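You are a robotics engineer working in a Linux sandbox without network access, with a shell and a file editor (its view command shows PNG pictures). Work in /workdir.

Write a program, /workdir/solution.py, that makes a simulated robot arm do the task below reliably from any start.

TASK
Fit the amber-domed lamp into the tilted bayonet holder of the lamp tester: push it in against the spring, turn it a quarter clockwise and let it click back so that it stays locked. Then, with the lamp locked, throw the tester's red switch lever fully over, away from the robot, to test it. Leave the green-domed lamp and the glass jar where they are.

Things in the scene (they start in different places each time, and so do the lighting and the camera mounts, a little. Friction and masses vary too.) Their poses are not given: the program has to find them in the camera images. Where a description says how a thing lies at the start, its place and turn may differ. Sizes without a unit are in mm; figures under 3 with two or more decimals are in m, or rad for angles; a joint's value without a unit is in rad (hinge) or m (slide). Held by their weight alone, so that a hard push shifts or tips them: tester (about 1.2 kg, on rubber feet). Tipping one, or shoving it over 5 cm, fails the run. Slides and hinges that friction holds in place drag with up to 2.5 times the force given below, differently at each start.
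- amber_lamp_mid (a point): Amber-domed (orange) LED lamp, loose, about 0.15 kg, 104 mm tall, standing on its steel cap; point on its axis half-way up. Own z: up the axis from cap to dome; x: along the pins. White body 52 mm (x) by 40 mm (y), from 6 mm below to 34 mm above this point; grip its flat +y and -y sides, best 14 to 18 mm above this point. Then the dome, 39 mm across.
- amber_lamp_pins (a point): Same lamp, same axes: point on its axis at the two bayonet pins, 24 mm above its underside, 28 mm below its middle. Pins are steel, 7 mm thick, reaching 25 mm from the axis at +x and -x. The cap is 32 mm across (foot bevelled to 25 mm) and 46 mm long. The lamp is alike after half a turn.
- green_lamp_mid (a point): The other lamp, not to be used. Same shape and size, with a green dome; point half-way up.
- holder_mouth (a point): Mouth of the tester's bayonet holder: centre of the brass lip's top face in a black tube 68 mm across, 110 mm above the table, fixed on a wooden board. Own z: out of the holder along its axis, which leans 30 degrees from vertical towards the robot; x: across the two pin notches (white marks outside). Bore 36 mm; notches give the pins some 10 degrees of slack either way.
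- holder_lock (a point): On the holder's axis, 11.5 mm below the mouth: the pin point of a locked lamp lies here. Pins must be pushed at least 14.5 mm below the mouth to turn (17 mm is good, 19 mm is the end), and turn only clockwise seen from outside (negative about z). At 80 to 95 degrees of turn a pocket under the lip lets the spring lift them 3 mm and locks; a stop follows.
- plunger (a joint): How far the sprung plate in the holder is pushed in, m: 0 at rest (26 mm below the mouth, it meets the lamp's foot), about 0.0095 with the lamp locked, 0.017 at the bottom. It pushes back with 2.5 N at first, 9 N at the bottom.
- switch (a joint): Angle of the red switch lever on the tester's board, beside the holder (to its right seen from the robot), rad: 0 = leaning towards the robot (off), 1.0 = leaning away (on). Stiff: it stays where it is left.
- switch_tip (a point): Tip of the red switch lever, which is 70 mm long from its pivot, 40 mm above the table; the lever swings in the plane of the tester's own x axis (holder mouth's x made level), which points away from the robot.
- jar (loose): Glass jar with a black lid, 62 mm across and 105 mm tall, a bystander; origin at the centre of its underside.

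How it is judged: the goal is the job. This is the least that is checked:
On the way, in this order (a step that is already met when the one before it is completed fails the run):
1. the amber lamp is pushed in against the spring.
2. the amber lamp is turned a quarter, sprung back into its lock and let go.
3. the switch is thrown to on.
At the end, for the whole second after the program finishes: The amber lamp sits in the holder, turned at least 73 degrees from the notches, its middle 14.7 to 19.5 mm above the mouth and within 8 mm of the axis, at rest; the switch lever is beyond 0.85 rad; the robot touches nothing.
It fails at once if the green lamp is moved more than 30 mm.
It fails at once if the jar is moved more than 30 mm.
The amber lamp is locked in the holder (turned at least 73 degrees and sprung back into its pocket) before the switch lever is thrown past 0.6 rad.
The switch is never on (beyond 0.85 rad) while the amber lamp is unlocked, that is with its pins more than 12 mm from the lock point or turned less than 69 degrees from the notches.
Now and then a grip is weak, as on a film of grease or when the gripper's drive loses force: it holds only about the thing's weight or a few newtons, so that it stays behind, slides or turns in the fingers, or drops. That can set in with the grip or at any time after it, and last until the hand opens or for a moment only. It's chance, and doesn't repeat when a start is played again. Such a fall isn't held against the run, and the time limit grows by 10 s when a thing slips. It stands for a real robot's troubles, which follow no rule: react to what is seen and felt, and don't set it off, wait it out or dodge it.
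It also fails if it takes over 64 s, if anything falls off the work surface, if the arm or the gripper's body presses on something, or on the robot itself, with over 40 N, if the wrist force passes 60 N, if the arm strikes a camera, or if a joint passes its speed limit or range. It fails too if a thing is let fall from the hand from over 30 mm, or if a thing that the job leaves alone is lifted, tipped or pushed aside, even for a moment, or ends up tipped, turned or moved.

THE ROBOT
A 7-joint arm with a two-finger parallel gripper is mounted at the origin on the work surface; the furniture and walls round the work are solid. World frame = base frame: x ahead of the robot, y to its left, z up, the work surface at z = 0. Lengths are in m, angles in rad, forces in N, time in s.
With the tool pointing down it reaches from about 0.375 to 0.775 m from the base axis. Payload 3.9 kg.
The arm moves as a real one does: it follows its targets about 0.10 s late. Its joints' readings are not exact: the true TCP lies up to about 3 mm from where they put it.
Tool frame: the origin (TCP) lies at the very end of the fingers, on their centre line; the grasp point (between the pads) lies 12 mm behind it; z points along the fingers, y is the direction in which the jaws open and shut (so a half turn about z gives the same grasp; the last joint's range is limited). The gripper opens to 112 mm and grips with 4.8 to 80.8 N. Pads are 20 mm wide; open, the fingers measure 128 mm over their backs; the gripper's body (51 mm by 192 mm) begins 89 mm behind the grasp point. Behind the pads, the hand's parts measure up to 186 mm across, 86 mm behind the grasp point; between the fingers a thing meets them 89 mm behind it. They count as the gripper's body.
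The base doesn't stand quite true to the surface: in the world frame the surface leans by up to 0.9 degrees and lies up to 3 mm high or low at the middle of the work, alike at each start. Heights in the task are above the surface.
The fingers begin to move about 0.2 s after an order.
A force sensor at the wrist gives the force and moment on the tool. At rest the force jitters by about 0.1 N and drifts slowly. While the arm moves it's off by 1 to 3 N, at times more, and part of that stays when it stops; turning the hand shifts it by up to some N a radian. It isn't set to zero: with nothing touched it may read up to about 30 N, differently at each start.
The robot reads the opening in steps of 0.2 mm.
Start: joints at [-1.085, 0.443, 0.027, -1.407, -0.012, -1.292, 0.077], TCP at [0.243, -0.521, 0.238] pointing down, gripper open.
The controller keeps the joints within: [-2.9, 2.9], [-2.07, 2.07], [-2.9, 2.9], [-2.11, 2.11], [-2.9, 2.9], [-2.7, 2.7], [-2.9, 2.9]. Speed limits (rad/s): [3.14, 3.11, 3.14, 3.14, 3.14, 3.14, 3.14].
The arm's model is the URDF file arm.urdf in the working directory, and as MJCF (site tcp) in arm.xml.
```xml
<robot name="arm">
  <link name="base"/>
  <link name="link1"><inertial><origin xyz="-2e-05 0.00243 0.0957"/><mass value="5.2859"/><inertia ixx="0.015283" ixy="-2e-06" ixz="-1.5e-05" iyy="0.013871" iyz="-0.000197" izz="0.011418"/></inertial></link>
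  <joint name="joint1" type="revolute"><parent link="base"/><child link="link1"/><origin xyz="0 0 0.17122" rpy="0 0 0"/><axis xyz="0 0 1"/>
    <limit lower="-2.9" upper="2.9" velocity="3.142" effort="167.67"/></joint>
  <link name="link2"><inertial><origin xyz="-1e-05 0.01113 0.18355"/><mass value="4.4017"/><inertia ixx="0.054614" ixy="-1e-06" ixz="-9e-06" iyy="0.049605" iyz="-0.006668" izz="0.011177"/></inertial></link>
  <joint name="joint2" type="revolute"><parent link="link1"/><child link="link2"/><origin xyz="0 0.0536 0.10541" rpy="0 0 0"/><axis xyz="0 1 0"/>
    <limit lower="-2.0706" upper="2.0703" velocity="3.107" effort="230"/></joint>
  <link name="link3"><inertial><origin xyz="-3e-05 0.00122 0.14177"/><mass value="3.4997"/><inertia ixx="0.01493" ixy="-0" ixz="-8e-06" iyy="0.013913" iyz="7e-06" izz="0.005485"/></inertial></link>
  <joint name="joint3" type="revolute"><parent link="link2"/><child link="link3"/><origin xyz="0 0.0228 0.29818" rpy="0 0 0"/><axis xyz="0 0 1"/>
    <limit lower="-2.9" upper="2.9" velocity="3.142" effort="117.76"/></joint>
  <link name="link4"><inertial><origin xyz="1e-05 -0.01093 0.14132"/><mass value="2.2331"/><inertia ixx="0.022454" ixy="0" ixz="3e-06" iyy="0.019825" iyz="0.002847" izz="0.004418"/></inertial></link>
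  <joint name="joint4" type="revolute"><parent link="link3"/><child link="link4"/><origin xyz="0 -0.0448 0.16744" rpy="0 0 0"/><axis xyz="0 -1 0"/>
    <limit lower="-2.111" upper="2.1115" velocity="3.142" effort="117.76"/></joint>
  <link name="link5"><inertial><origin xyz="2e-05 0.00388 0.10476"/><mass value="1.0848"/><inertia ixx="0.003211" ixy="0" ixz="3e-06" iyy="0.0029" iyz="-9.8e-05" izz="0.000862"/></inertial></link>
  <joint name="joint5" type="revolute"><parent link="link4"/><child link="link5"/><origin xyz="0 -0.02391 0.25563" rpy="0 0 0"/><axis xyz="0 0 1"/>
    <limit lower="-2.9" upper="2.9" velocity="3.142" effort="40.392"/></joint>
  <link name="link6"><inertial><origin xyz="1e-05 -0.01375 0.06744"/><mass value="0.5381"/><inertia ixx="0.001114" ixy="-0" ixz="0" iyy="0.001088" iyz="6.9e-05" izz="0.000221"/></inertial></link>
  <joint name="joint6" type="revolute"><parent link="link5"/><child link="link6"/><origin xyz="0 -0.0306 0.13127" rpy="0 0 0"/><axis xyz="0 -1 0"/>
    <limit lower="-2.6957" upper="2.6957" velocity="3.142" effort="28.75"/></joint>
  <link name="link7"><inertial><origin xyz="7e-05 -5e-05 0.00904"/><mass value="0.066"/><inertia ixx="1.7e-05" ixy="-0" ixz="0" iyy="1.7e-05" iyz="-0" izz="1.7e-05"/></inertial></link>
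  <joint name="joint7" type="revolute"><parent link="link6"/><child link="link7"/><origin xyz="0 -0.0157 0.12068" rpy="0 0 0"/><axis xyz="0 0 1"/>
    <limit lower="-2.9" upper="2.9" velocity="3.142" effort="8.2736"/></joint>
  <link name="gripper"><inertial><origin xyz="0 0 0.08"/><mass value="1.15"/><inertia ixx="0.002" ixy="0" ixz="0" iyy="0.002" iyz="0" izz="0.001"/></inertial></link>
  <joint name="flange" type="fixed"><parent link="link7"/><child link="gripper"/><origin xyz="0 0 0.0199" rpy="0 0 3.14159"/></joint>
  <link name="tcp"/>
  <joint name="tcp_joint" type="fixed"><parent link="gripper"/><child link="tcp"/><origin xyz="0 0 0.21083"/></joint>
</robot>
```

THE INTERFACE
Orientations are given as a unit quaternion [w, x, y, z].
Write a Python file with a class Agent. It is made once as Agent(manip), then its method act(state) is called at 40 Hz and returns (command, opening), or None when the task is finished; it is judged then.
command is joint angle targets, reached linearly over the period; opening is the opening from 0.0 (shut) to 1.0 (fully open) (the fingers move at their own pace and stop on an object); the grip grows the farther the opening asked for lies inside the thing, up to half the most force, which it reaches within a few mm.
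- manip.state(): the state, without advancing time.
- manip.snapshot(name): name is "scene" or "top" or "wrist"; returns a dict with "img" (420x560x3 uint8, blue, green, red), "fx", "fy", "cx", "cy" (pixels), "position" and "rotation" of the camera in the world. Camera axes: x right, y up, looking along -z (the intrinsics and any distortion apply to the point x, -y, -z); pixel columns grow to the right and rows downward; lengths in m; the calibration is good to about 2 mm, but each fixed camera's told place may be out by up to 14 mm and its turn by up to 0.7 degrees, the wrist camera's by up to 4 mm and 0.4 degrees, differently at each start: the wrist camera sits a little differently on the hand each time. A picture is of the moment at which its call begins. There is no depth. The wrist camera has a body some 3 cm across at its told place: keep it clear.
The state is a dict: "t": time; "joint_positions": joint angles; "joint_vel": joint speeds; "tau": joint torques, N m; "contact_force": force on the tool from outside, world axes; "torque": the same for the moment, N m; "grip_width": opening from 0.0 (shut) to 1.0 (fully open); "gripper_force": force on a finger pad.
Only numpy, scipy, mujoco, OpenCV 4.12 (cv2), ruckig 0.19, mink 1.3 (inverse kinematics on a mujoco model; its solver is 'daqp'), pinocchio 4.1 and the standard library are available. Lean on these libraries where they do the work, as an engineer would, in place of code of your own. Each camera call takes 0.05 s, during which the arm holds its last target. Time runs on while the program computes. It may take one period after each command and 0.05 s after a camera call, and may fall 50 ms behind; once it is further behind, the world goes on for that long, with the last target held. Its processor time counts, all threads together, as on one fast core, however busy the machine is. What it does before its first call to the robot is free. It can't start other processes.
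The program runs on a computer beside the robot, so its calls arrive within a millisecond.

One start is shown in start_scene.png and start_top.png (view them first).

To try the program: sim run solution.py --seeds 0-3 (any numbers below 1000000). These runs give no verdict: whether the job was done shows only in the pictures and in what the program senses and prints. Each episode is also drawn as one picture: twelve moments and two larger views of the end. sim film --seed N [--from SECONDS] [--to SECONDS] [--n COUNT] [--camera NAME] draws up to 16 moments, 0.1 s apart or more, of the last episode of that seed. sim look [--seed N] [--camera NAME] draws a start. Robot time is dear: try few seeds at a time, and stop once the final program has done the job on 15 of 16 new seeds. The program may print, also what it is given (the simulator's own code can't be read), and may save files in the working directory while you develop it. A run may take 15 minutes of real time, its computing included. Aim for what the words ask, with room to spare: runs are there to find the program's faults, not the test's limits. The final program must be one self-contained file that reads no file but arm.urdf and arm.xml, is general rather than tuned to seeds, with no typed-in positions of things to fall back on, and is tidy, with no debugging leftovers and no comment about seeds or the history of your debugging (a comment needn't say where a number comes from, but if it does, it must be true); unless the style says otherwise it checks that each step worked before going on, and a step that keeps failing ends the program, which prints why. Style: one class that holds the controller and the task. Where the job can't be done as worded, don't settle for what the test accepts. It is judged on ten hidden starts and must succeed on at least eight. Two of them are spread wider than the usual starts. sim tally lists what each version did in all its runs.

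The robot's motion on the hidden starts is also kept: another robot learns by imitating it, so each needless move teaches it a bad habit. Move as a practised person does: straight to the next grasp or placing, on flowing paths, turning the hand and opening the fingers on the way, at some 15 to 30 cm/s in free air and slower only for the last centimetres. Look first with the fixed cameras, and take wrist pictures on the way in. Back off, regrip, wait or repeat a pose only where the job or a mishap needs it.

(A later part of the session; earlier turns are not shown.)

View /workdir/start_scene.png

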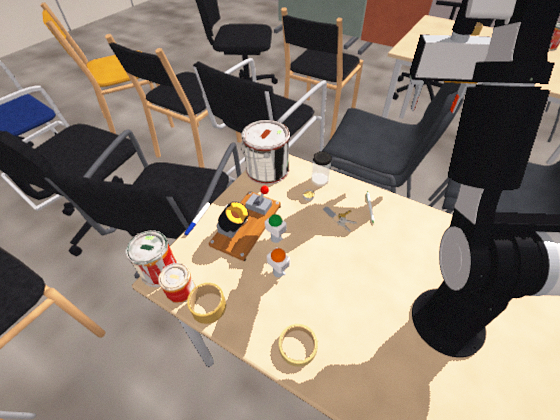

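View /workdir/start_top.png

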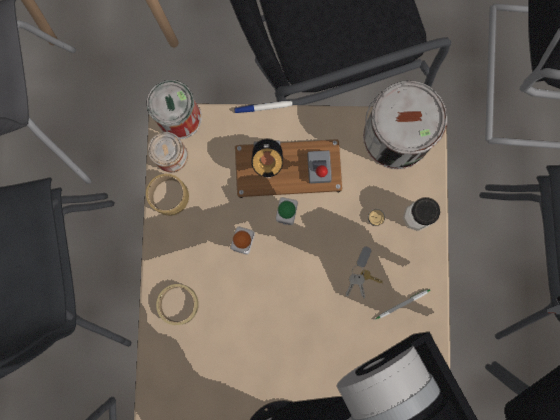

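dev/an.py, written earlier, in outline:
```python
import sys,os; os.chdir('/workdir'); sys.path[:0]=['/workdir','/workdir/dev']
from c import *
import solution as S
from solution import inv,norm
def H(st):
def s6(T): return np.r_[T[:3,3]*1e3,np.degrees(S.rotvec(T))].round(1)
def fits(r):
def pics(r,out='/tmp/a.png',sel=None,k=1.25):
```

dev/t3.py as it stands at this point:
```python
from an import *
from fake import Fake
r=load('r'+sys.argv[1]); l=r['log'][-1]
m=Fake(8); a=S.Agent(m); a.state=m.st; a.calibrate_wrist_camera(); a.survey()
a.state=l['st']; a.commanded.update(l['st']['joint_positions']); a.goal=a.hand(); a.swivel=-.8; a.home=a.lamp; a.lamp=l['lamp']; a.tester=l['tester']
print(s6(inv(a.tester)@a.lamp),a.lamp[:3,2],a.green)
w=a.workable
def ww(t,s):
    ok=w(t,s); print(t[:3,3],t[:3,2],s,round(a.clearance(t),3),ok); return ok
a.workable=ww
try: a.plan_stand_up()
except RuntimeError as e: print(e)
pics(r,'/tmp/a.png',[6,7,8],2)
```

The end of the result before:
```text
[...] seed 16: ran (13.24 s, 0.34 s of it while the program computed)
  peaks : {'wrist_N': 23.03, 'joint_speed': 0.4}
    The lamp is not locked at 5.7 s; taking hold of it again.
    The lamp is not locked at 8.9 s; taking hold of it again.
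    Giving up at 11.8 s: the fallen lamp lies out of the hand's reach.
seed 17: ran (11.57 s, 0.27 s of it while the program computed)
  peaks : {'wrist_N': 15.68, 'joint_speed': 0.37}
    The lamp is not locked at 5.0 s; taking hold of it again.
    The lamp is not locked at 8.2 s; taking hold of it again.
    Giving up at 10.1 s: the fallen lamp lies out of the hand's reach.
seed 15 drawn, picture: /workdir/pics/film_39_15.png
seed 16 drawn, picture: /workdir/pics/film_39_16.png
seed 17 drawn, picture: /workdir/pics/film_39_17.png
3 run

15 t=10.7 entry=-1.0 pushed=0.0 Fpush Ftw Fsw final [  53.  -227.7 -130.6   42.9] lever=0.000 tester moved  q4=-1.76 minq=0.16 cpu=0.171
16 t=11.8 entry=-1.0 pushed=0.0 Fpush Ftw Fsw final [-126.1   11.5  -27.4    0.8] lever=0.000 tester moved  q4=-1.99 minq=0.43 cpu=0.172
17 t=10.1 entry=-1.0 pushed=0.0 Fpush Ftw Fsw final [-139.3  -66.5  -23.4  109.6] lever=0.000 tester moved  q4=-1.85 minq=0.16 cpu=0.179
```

```bash
cd /workdir; python dev/an.py 17 3.4 6 3 | tail -n +8 | grep -v search; python - <<'E'
import sys; sys.path.insert(0,'dev')
from an import *
ims=[]
for n in (15,16,17):
    r=load(f'r{n}'); k=len(r['pics']); l=r['log'][-1]; print(n,s6(inv(l['tester'])@l['lamp']),l['lamp'][:3,2],l['lamp'][:3,3]); pics(r,'/tmp/x.png',[k-3,k-2,k-1]); ims.append(cv2.imread('/tmp/x.png'))
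cv2.imwrite('/tmp/a.png',np.vstack(ims))
E
sed -i 's/Fake(8); a=S.Agent(m); a.state=m.st; a.calibrate_wrist_camera(); a.survey()/Fake(8); m.d["top"]=r["pics"][1]; a=S.Agent(m); a.state=m.st; a.calibrate_wrist_camera(); a.survey()/; s/a.green/a.bystanders/; /^pics/d' dev/t3.py; for s in 15 16 17; do python dev/t3.py $s | head -30; done
```

View /tmp/a.png

```text
3 2.62 fit_lamp/fetch LAMP 0.94 d [ 0.3 -0.1 -0.9  0.  -0.1 -0.9] inhand [ 1.   5.9 68.4 -0.4 -0.   1. ]
4 3.70 fit_lamp/carry LAMP 0.87 d [ 0.5 -0.3 -9.2  0.1  0.2  0. ] inhand [ 0.4  0.1  8.8  0.1 -0.2 -0.1]
5 4.58 fit_lamp LAMP 0.92 d [-1.2 -0.   0.2 -0.1  0.6  0.1] inhand [-1.3  0.7  9.1 -0.  -0.7 -0. ]
6 4.97 fit_lamp LAMP 0.9 d [ 0.4 -0.3  0.3 -0.2 -0.2  0.1] inhand [-0.5 -0.   8.5 -0.2 -0.5 -0.2]
7 5.95 fit_lamp/carry LAMP 0.88 d [-0.3 -0.6 -0.6  0.1 -0.2  0. ] inhand [ 0.5  0.2 -0.4  0.1  0.4 -0.1]
8 6.50 fit_lamp/carry LAMP 0.85 d [-0.1 -0.1 -0.1  0.  -0.5  0. ] inhand [ 0.5  0.3 -0.3  0.   0.5 -0. ]
9 7.75 fit_lamp LAMP 0.01 d [ 0.1 -0.4  0.6  0.1  0.1  0. ] inhand [-42.5 126.5  50.2  -3.2 -18.6  11.5]
9 7.75 fit_lamp LAMP 0.12 d [ 0.3 -0.3  0.3  0.1 -0.2  0.2] inhand [-55.3 122.7  39.1  -3.1  -1.3   7. ]
9 7.75 fit_lamp LAMP 0.18 d [ 0.6 -0.8  1.1  0.1 -1.6  1. ] inhand [-56.8 125.   34.8  -4.3  -5.9  -8.6]
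10 8.15 fit_lamp LAMP 0.01 d [ 1.3 -1.9  2.7  0.6  1.   0.2] inhand [-40.1 129.3  47.7  -2.6 -19.4  11.6]
10 8.15 fit_lamp LAMP 0.16 d [ 0.5 -0.5  0.4 -0.1 -0.2 -0.8] inhand [-55.9 124.8  35.5  -5.3  -4.5  -5.4]
10 8.15 fit_lamp LAMP 0.1 d [-0.1  0.3 -0.5  0.1 -0.6  1.4] inhand [-53.2 123.6  38.5  -3.2 -11.4  14.4]
3.42 mp/carry/until v0.000 pins [-130.  -195.4  -25.2] -22 F [0. 0. 0.] Mz -0.15 w 39.7 40.3
3.50 mp/carry/until v0.002 pins [-130.  -195.4  -25.2] -22 F [ 0.2  0.  -0.1] Mz -0.15 w 39.7 40.3
3.58 mp/carry/until v0.057 pins [-130.6 -196.2  -23.8] -22 F [-0.4  0.9 -1.3] Mz -0.14 w 40.3 0.0
3.65 mp/carry/until v0.085 pins [-129.9 -197.7  -19.1] -22 F [-0.7  1.3  0. ] Mz -0.14 w 40.6 0.0
3.77 set_down/until v0.064 pins [-126.2 -198.   -19.7] -22 F [0.7 0.8 0.4] Mz -0.15 w 40.8 0.0
3.85 set_down/until v0.033 pins [-123.5 -196.4  -17.4] -22 F [ 1.1 -0.3  0.1] Mz -0.14 w 40.8 0.0
3.92 set_down/until v0.006 pins [-123.4 -195.2  -16. ] -21 F [0.6 0.1 0.1] Mz -0.15 w 40.8 0.1
4.00 set_down/until v0.003 pins [-123.5 -195.1  -16. ] -21 F [-0.1 -0.3 -0.3] Mz -0.14 w 40.8 0.1
4.08 set_down/until v0.041 pins [-123.6 -194.7  -17.2] -21 F [ 0.1  0.  -0.3] Mz -0.15 w 40.8 0.1
4.15 set_down/until v0.054 pins [-125.3 -193.8  -20. ] -21 F [ 0.2 -0.2 -0.5] Mz -0.14 w 40.8 0.1
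4.22 set_down/until v0.041 pins [-128.4 -193.7  -22.3] -21 F [-0.6  0.5  0.5] Mz -0.15 w 40.8 0.1
4.30 mp/let_go/open v0.010 pins [-130.2 -193.8  -23.9] -21 F [3.9 0.7 8.5] Mz -0.15 w 40.1 19.4
4.38 mp/let_go/open v0.003 pins [-129.9 -194.2  -24.1] -21 F [ 6.6  2.3 13. ] Mz -0.14 w 39.9 40.3
4.45 mp/let_go/open v0.011 pins [-129.7 -194.3  -24.2] -21 F [ 6.5  2.2 14.4] Mz -0.14 w 39.9 40.3
4.53 mp/let_go/open v0.007 pins [-129.1 -194.9  -24.9] -21 F [-0.6  0.1 -0.4] Mz -0.15 w 44.8 0.0
4.65 fit_lamp/wait  v0.005 pins [-129.3 -195.4  -25.2] -21 F [-0.1  0.1 -0.2] Mz -0.13 w 56.3 0.0
4.72 fit_lamp/wait  v0.007 pins [-129.5 -195.8  -25.2] -22 F [ 0.2 -0.  -0.2] Mz -0.14 w 57.6 0.0
4.80 fit_lamp/wait  v0.001 pins [-129.9 -195.9  -25.1] -22 F [-0.1 -0.4  0.1] Mz -0.13 w 58.0 0.0
4.88 fit_lamp/wait  v0.000 pins [-129.9 -195.9  -25. ] -22 F [-0.2 -0.1 -0.2] Mz -0.14 w 58.0 0.0
4.95 fit_lamp/wait  v0.000 pins [-129.9 -195.9  -25. ] -22 F [-0.  -0.   0.1] Mz -0.14 w 58.0 0.0
5.08 ip/close/until v0.007 pins [-130.1 -195.7  -25.2] -22 F [ 0.4 -0.2 -0.1] Mz -0.13 w 58.0 0.0
5.15 ip/close/until v0.003 pins [-130.2 -195.4  -25.4] -22 F [-0.  -0.2  0.2] Mz -0.13 w 58.0 0.0
5.22 ip/close/until v0.029 pins [-131.  -195.7  -25.9] -21 F [ 0.2 -0.2  1.1] Mz -0.13 w 58.0 0.0
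5.30 ip/close/until v0.047 pins [-132.2 -196.2  -28.4] -21 F [-0.1  0.1 -0.2] Mz -0.15 w 58.0 0.0
5.38 ip/close/until v0.035 pins [-134.1 -196.5  -31. ] -22 F [-0.2  0.2 -0.3] Mz -0.14 w 58.0 0.0
5.45 p/regrip/close v0.012 pins [-135.9 -196.1  -32.1] -22 F [-0.   0.1 -0.2] Mz -0.14 w 55.3 0.0
5.53 p/regrip/close v0.001 pins [-136.1 -195.9  -32.3] -22 F [0.3 0.  0.3] Mz -0.14 w 47.5 0.0
5.60 mp/carry/until v0.001 pins [-130.7 -195.5  -24.3] -21 F [-0.4 -0.3  0.1] Mz -0.14 w 39.7 40.3
5.67 mp/carry/until v0.000 pins [-130.7 -195.5  -24.3] -21 F [-0.1 -0.2 -0.5] Mz -0.15 w 39.7 40.3
5.75 mp/carry/until v0.005 pins [-130.7 -195.5  -24.3] -21 F [-0.4  0.  -0.3] Mz -0.13 w 39.7 40.3
5.83 mp/carry/until v0.055 pins [-129.6 -195.6  -23.3] -22 F [-1.7  0.6 -1.9] Mz -0.12 w 39.7 40.3
5.90 mp/carry/until v0.086 pins [-127.2 -196.9  -18.9] -22 F [-0.3 -0.7 -1.2] Mz -0.14 w 39.7 40.3
15 [ 111.2 -227.7   23.4   68.4   56.1   60.3] [ 0.91   -0.3977  0.1172] [ 0.6312 -0.1329  0.0219]
16 [-95.5  11.5  23.2  82.   17.1  22.8] [ 0.3801 -0.9169  0.1213] [0.5283 0.0709 0.0177]
17 [-108.9  -66.5   20.1   32.3   99.9  111.6] [0.6275 0.7705 0.1122] [0.4417 0.0349 0.0189]
[ 111.2 -227.7   23.4   68.4   56.1   60.3] [ 0.91   -0.3977  0.1172] [array([0.4272, 0.1276, 0.09  ]), array([ 0.6124, -0.2043,  0.105 ]), array([ 0.5488, -0.2459,  0.105 ]), array([0.6733, 0.2274, 0.105 ])]
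[ 0.6373 -0.1359  0.0158] [-0.3745  0.1296 -0.9181] -0.8 -0.011 False
[ 0.6373 -0.1359  0.0158] [-0.3745  0.1296 -0.9181] 0.0 -0.011 False
[ 0.6373 -0.1359  0.0158] [-0.3745  0.1296 -0.9181] -0.8 -0.011 False
[ 0.6373 -0.1359  0.0158] [-0.3745  0.1296 -0.9181] 0.0 -0.011 False
[ 0.6385 -0.1364  0.0153] [-0.2239  0.0609 -0.9727] -0.8 -0.009 False
[ 0.6385 -0.1364  0.0153] [-0.2239  0.0609 -0.9727] 0.0 -0.009 False
[ 0.6385 -0.1364  0.0153] [-0.2239  0.0609 -0.9727] -0.8 -0.009 False
[ 0.6385 -0.1364  0.0153] [-0.2239  0.0609 -0.9727] 0.0 -0.009 False
[ 0.641  -0.1375  0.0152] [ 0.0929 -0.0799 -0.9925] -0.8 -0.009 False
[ 0.641  -0.1375  0.0152] [ 0.0929 -0.0799 -0.9925] 0.0 -0.009 False
[ 0.641  -0.1375  0.0152] [ 0.0929 -0.0799 -0.9925] -0.8 -0.009 False
[ 0.641  -0.1375  0.0152] [ 0.0929 -0.0799 -0.9925] 0.0 -0.009 False
[ 0.6441 -0.1388  0.0163] [ 0.4688 -0.2405 -0.8499] -0.8 -0.003 False
[ 0.6441 -0.1388  0.0163] [ 0.4688 -0.2405 -0.8499] 0.0 -0.003 False
[ 0.6441 -0.1388  0.0163] [ 0.4688 -0.2405 -0.8499] -0.8 -0.003 False
[ 0.6441 -0.1388  0.0163] [ 0.4688 -0.2405 -0.8499] 0.0 -0.003 False
the fallen lamp lies out of the hand's reach
[-95.5  11.5  23.2  82.   17.1  22.8] [ 0.3801 -0.9169  0.1213] [array([ 0.4113, -0.1312,  0.09  ]), array([ 0.6039, -0.2238,  0.105 ]), array([0.6621, 0.2069, 0.105 ]), array([ 0.5341, -0.2531,  0.105 ]), array([0.7795, 0.0131, 0.105 ])]
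[0.5311 0.0647 0.0116] [-0.1197  0.374  -0.9197] -0.8 -0.001 False
[0.5311 0.0647 0.0116] [-0.1197  0.374  -0.9197] 0.0 -0.001 False
[0.5311 0.0647 0.0116] [-0.1197  0.374  -0.9197] -0.8 -0.001 False
[0.5311 0.0647 0.0116] [-0.1197  0.374  -0.9197] 0.0 -0.001 False
[0.5316 0.0635 0.0111] [-0.0537  0.222  -0.9736] -0.8 0.0 False
[0.5316 0.0635 0.0111] [-0.0537  0.222  -0.9736] 0.0 0.0 False
[0.5316 0.0635 0.0111] [-0.0537  0.222  -0.9736] -0.8 0.0 False
[0.5316 0.0635 0.0111] [-0.0537  0.222  -0.9736] 0.0 0.0 False
[0.5327 0.0609 0.011 ] [ 0.0812 -0.0975 -0.9919] -0.8 0.001 False
[0.5327 0.0609 0.011 ] [ 0.0812 -0.0975 -0.9919] 0.0 0.001 False
[0.5327 0.0609 0.011 ] [ 0.0812 -0.0975 -0.9919] -0.8 0.001 False
[0.5327 0.0609 0.011 ] [ 0.0812 -0.0975 -0.9919] 0.0 0.001 False
[0.5339 0.0579 0.0122] [ 0.2343 -0.4759 -0.8477] -0.8 0.003 False
[0.5339 0.0579 0.0122] [ 0.2343 -0.4759 -0.8477] 0.0 0.003 False
[0.5339 0.0579 0.0122] [ 0.2343 -0.4759 -0.8477] -0.8 0.003 False
[0.5339 0.0579 0.0122] [ 0.2343 -0.4759 -0.8477] 0.0 0.003 False
the fallen lamp lies out of the hand's reach
[-108.9  -66.5   20.1   32.3   99.9  111.6] [0.6275 0.7705 0.1122] [array([0.412 , 0.0899, 0.09  ]), array([ 0.5935, -0.2039,  0.105 ]), array([ 0.5415, -0.2764,  0.105 ]), array([0.6528, 0.2247, 0.105 ]), array([0.7785, 0.0356, 0.105 ])]
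[0.446  0.0402 0.0127] [-0.2506 -0.3113 -0.9167] -0.8 -0.009 False
[0.446  0.0402 0.0127] [-0.2506 -0.3113 -0.9167] 0.0 -0.009 False
[0.446  0.0402 0.0127] [-0.2506 -0.3113 -0.9167] -0.8 -0.009 False
[0.446  0.0402 0.0127] [-0.2506 -0.3113 -0.9167] 0.0 -0.009 False
[0.4468 0.0412 0.0122] [-0.1461 -0.1833 -0.9721] -0.8 -0.007 False
[0.4468 0.0412 0.0122] [-0.1461 -0.1833 -0.9721] 0.0 -0.007 False
[0.4468 0.0412 0.0122] [-0.1461 -0.1833 -0.9721] -0.8 -0.007 False
[0.4468 0.0412 0.0122] [-0.1461 -0.1833 -0.9721] 0.0 -0.007 False
[0.4486 0.0433 0.0121] [ 0.0729  0.0854 -0.9937] -0.8 -0.009 False
[0.4486 0.0433 0.0121] [ 0.0729  0.0854 -0.9937] 0.0 -0.009 False
[0.4486 0.0433 0.0121] [ 0.0729  0.0854 -0.9937] -0.8 -0.009 False
[0.4486 0.0433 0.0121] [ 0.0729  0.0854 -0.9937] 0.0 -0.009 False
[0.4506 0.0459 0.0132] [ 0.3313  0.403  -0.8531] -0.8 -0.005 False
[0.4506 0.0459 0.0132] [ 0.3313  0.403  -0.8531] 0.0 -0.005 False
[0.4506 0.0459 0.0132] [ 0.3313  0.403  -0.8531] -0.8 -0.005 False
[0.4506 0.0459 0.0132] [ 0.3313  0.403  -0.8531] 0.0 -0.005 False
the fallen lamp lies out of the hand's reach
```

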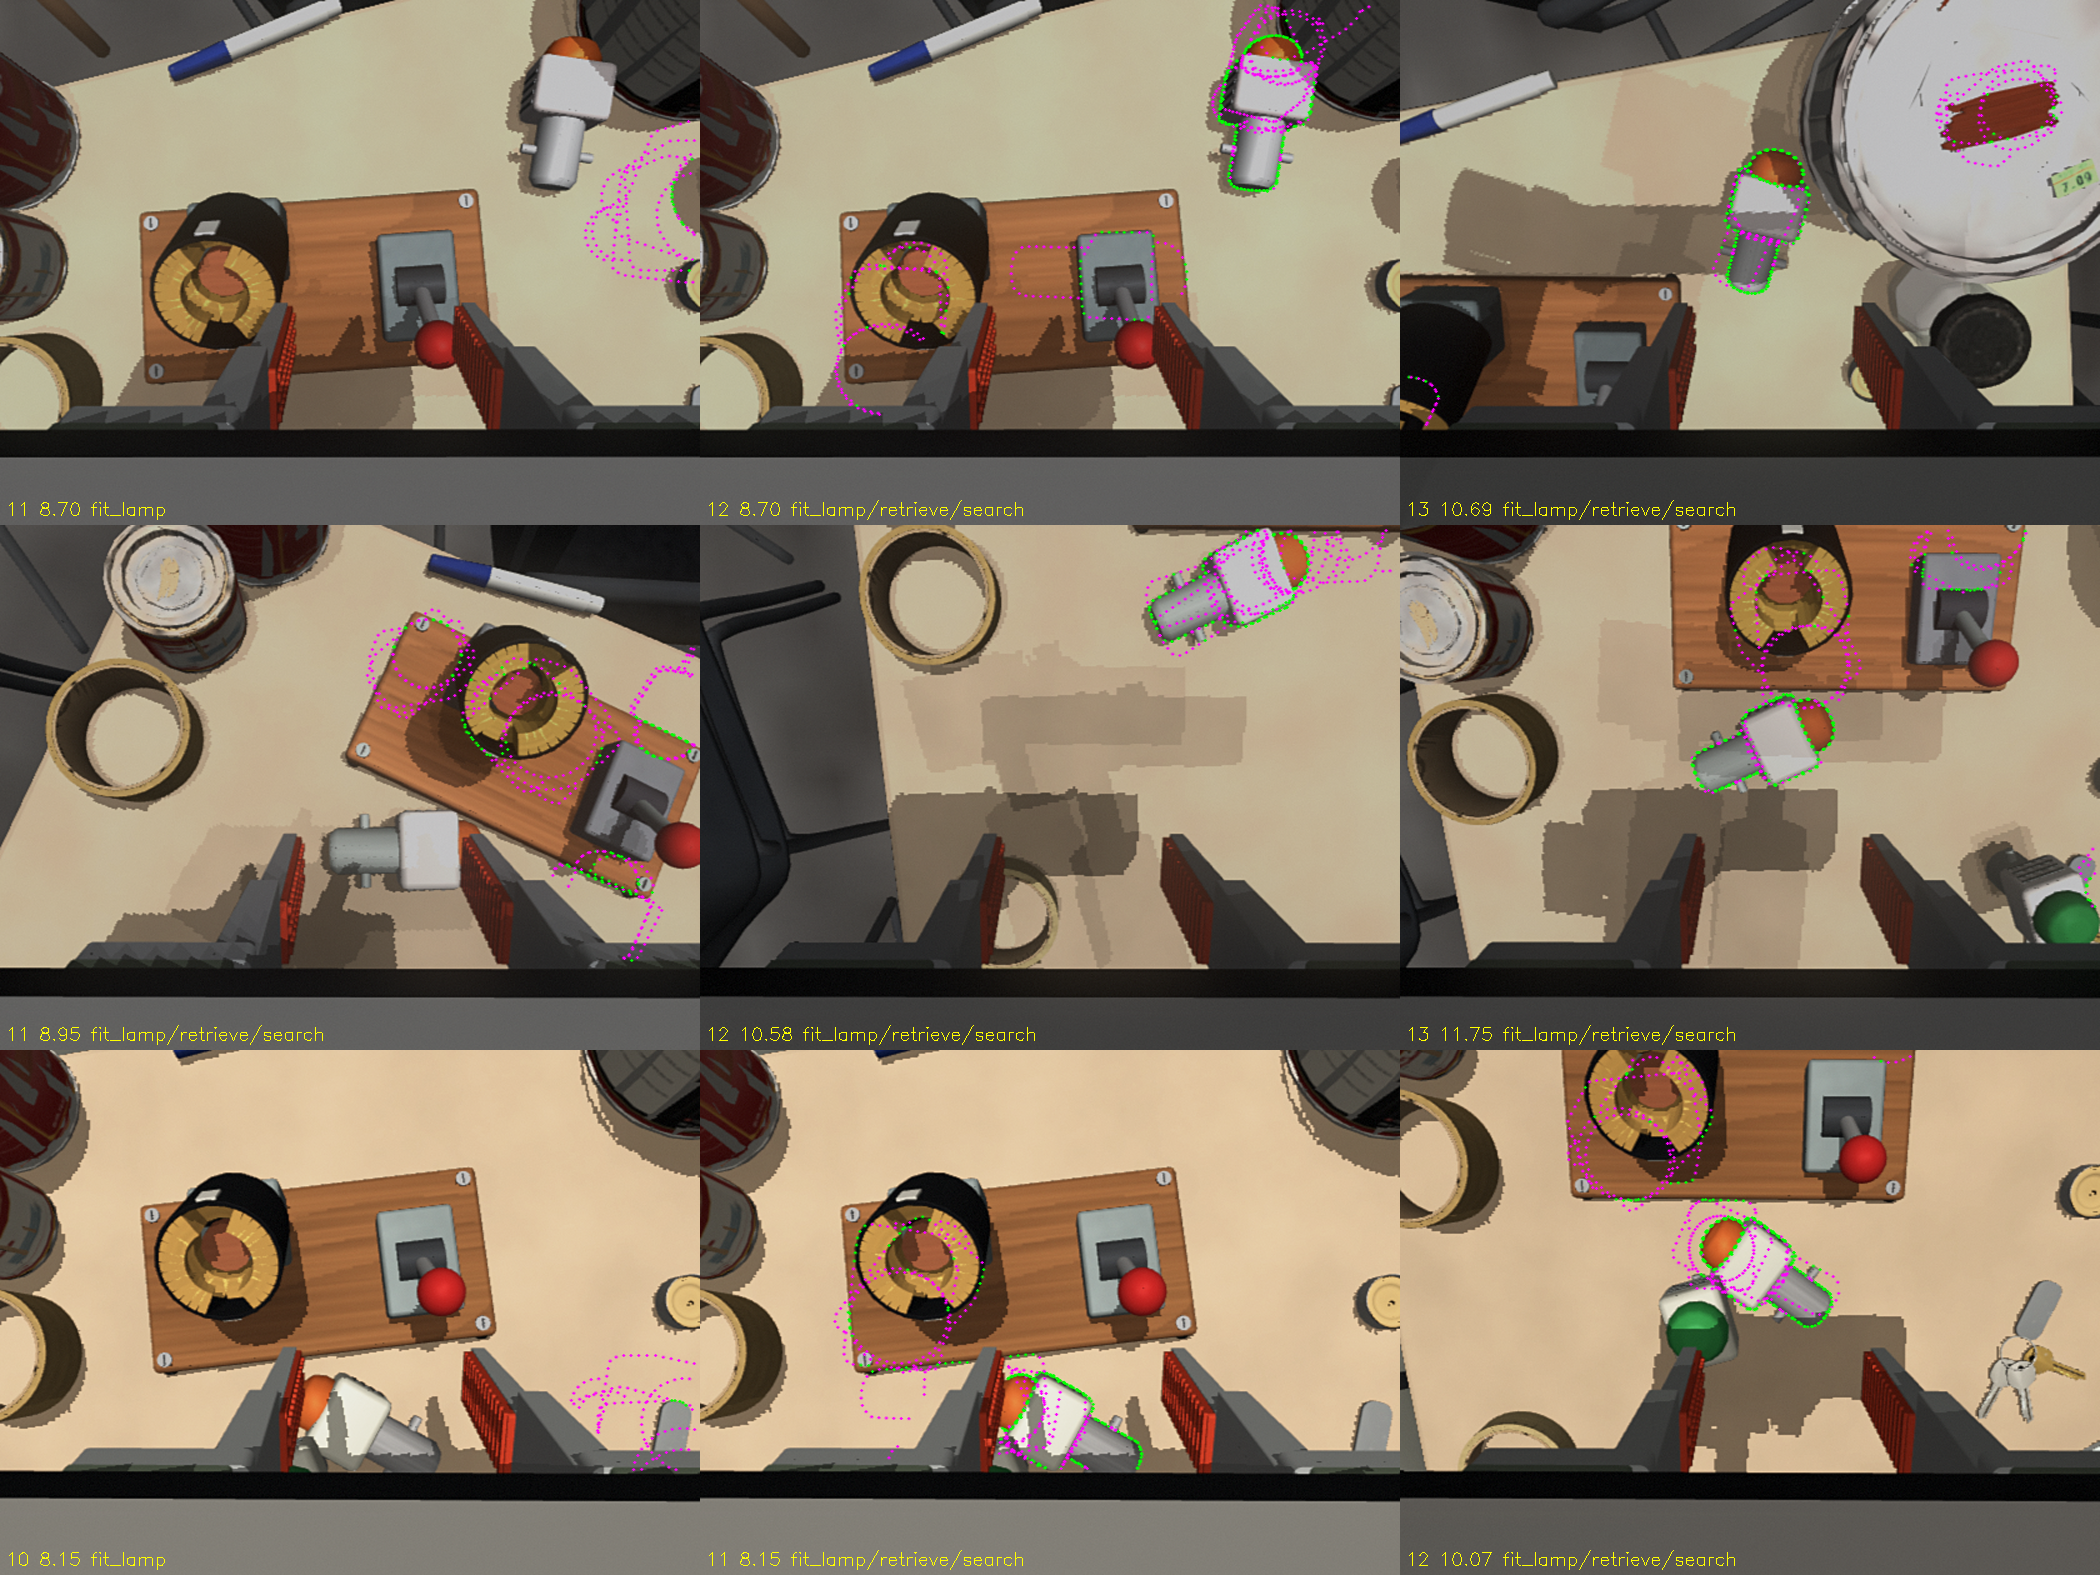

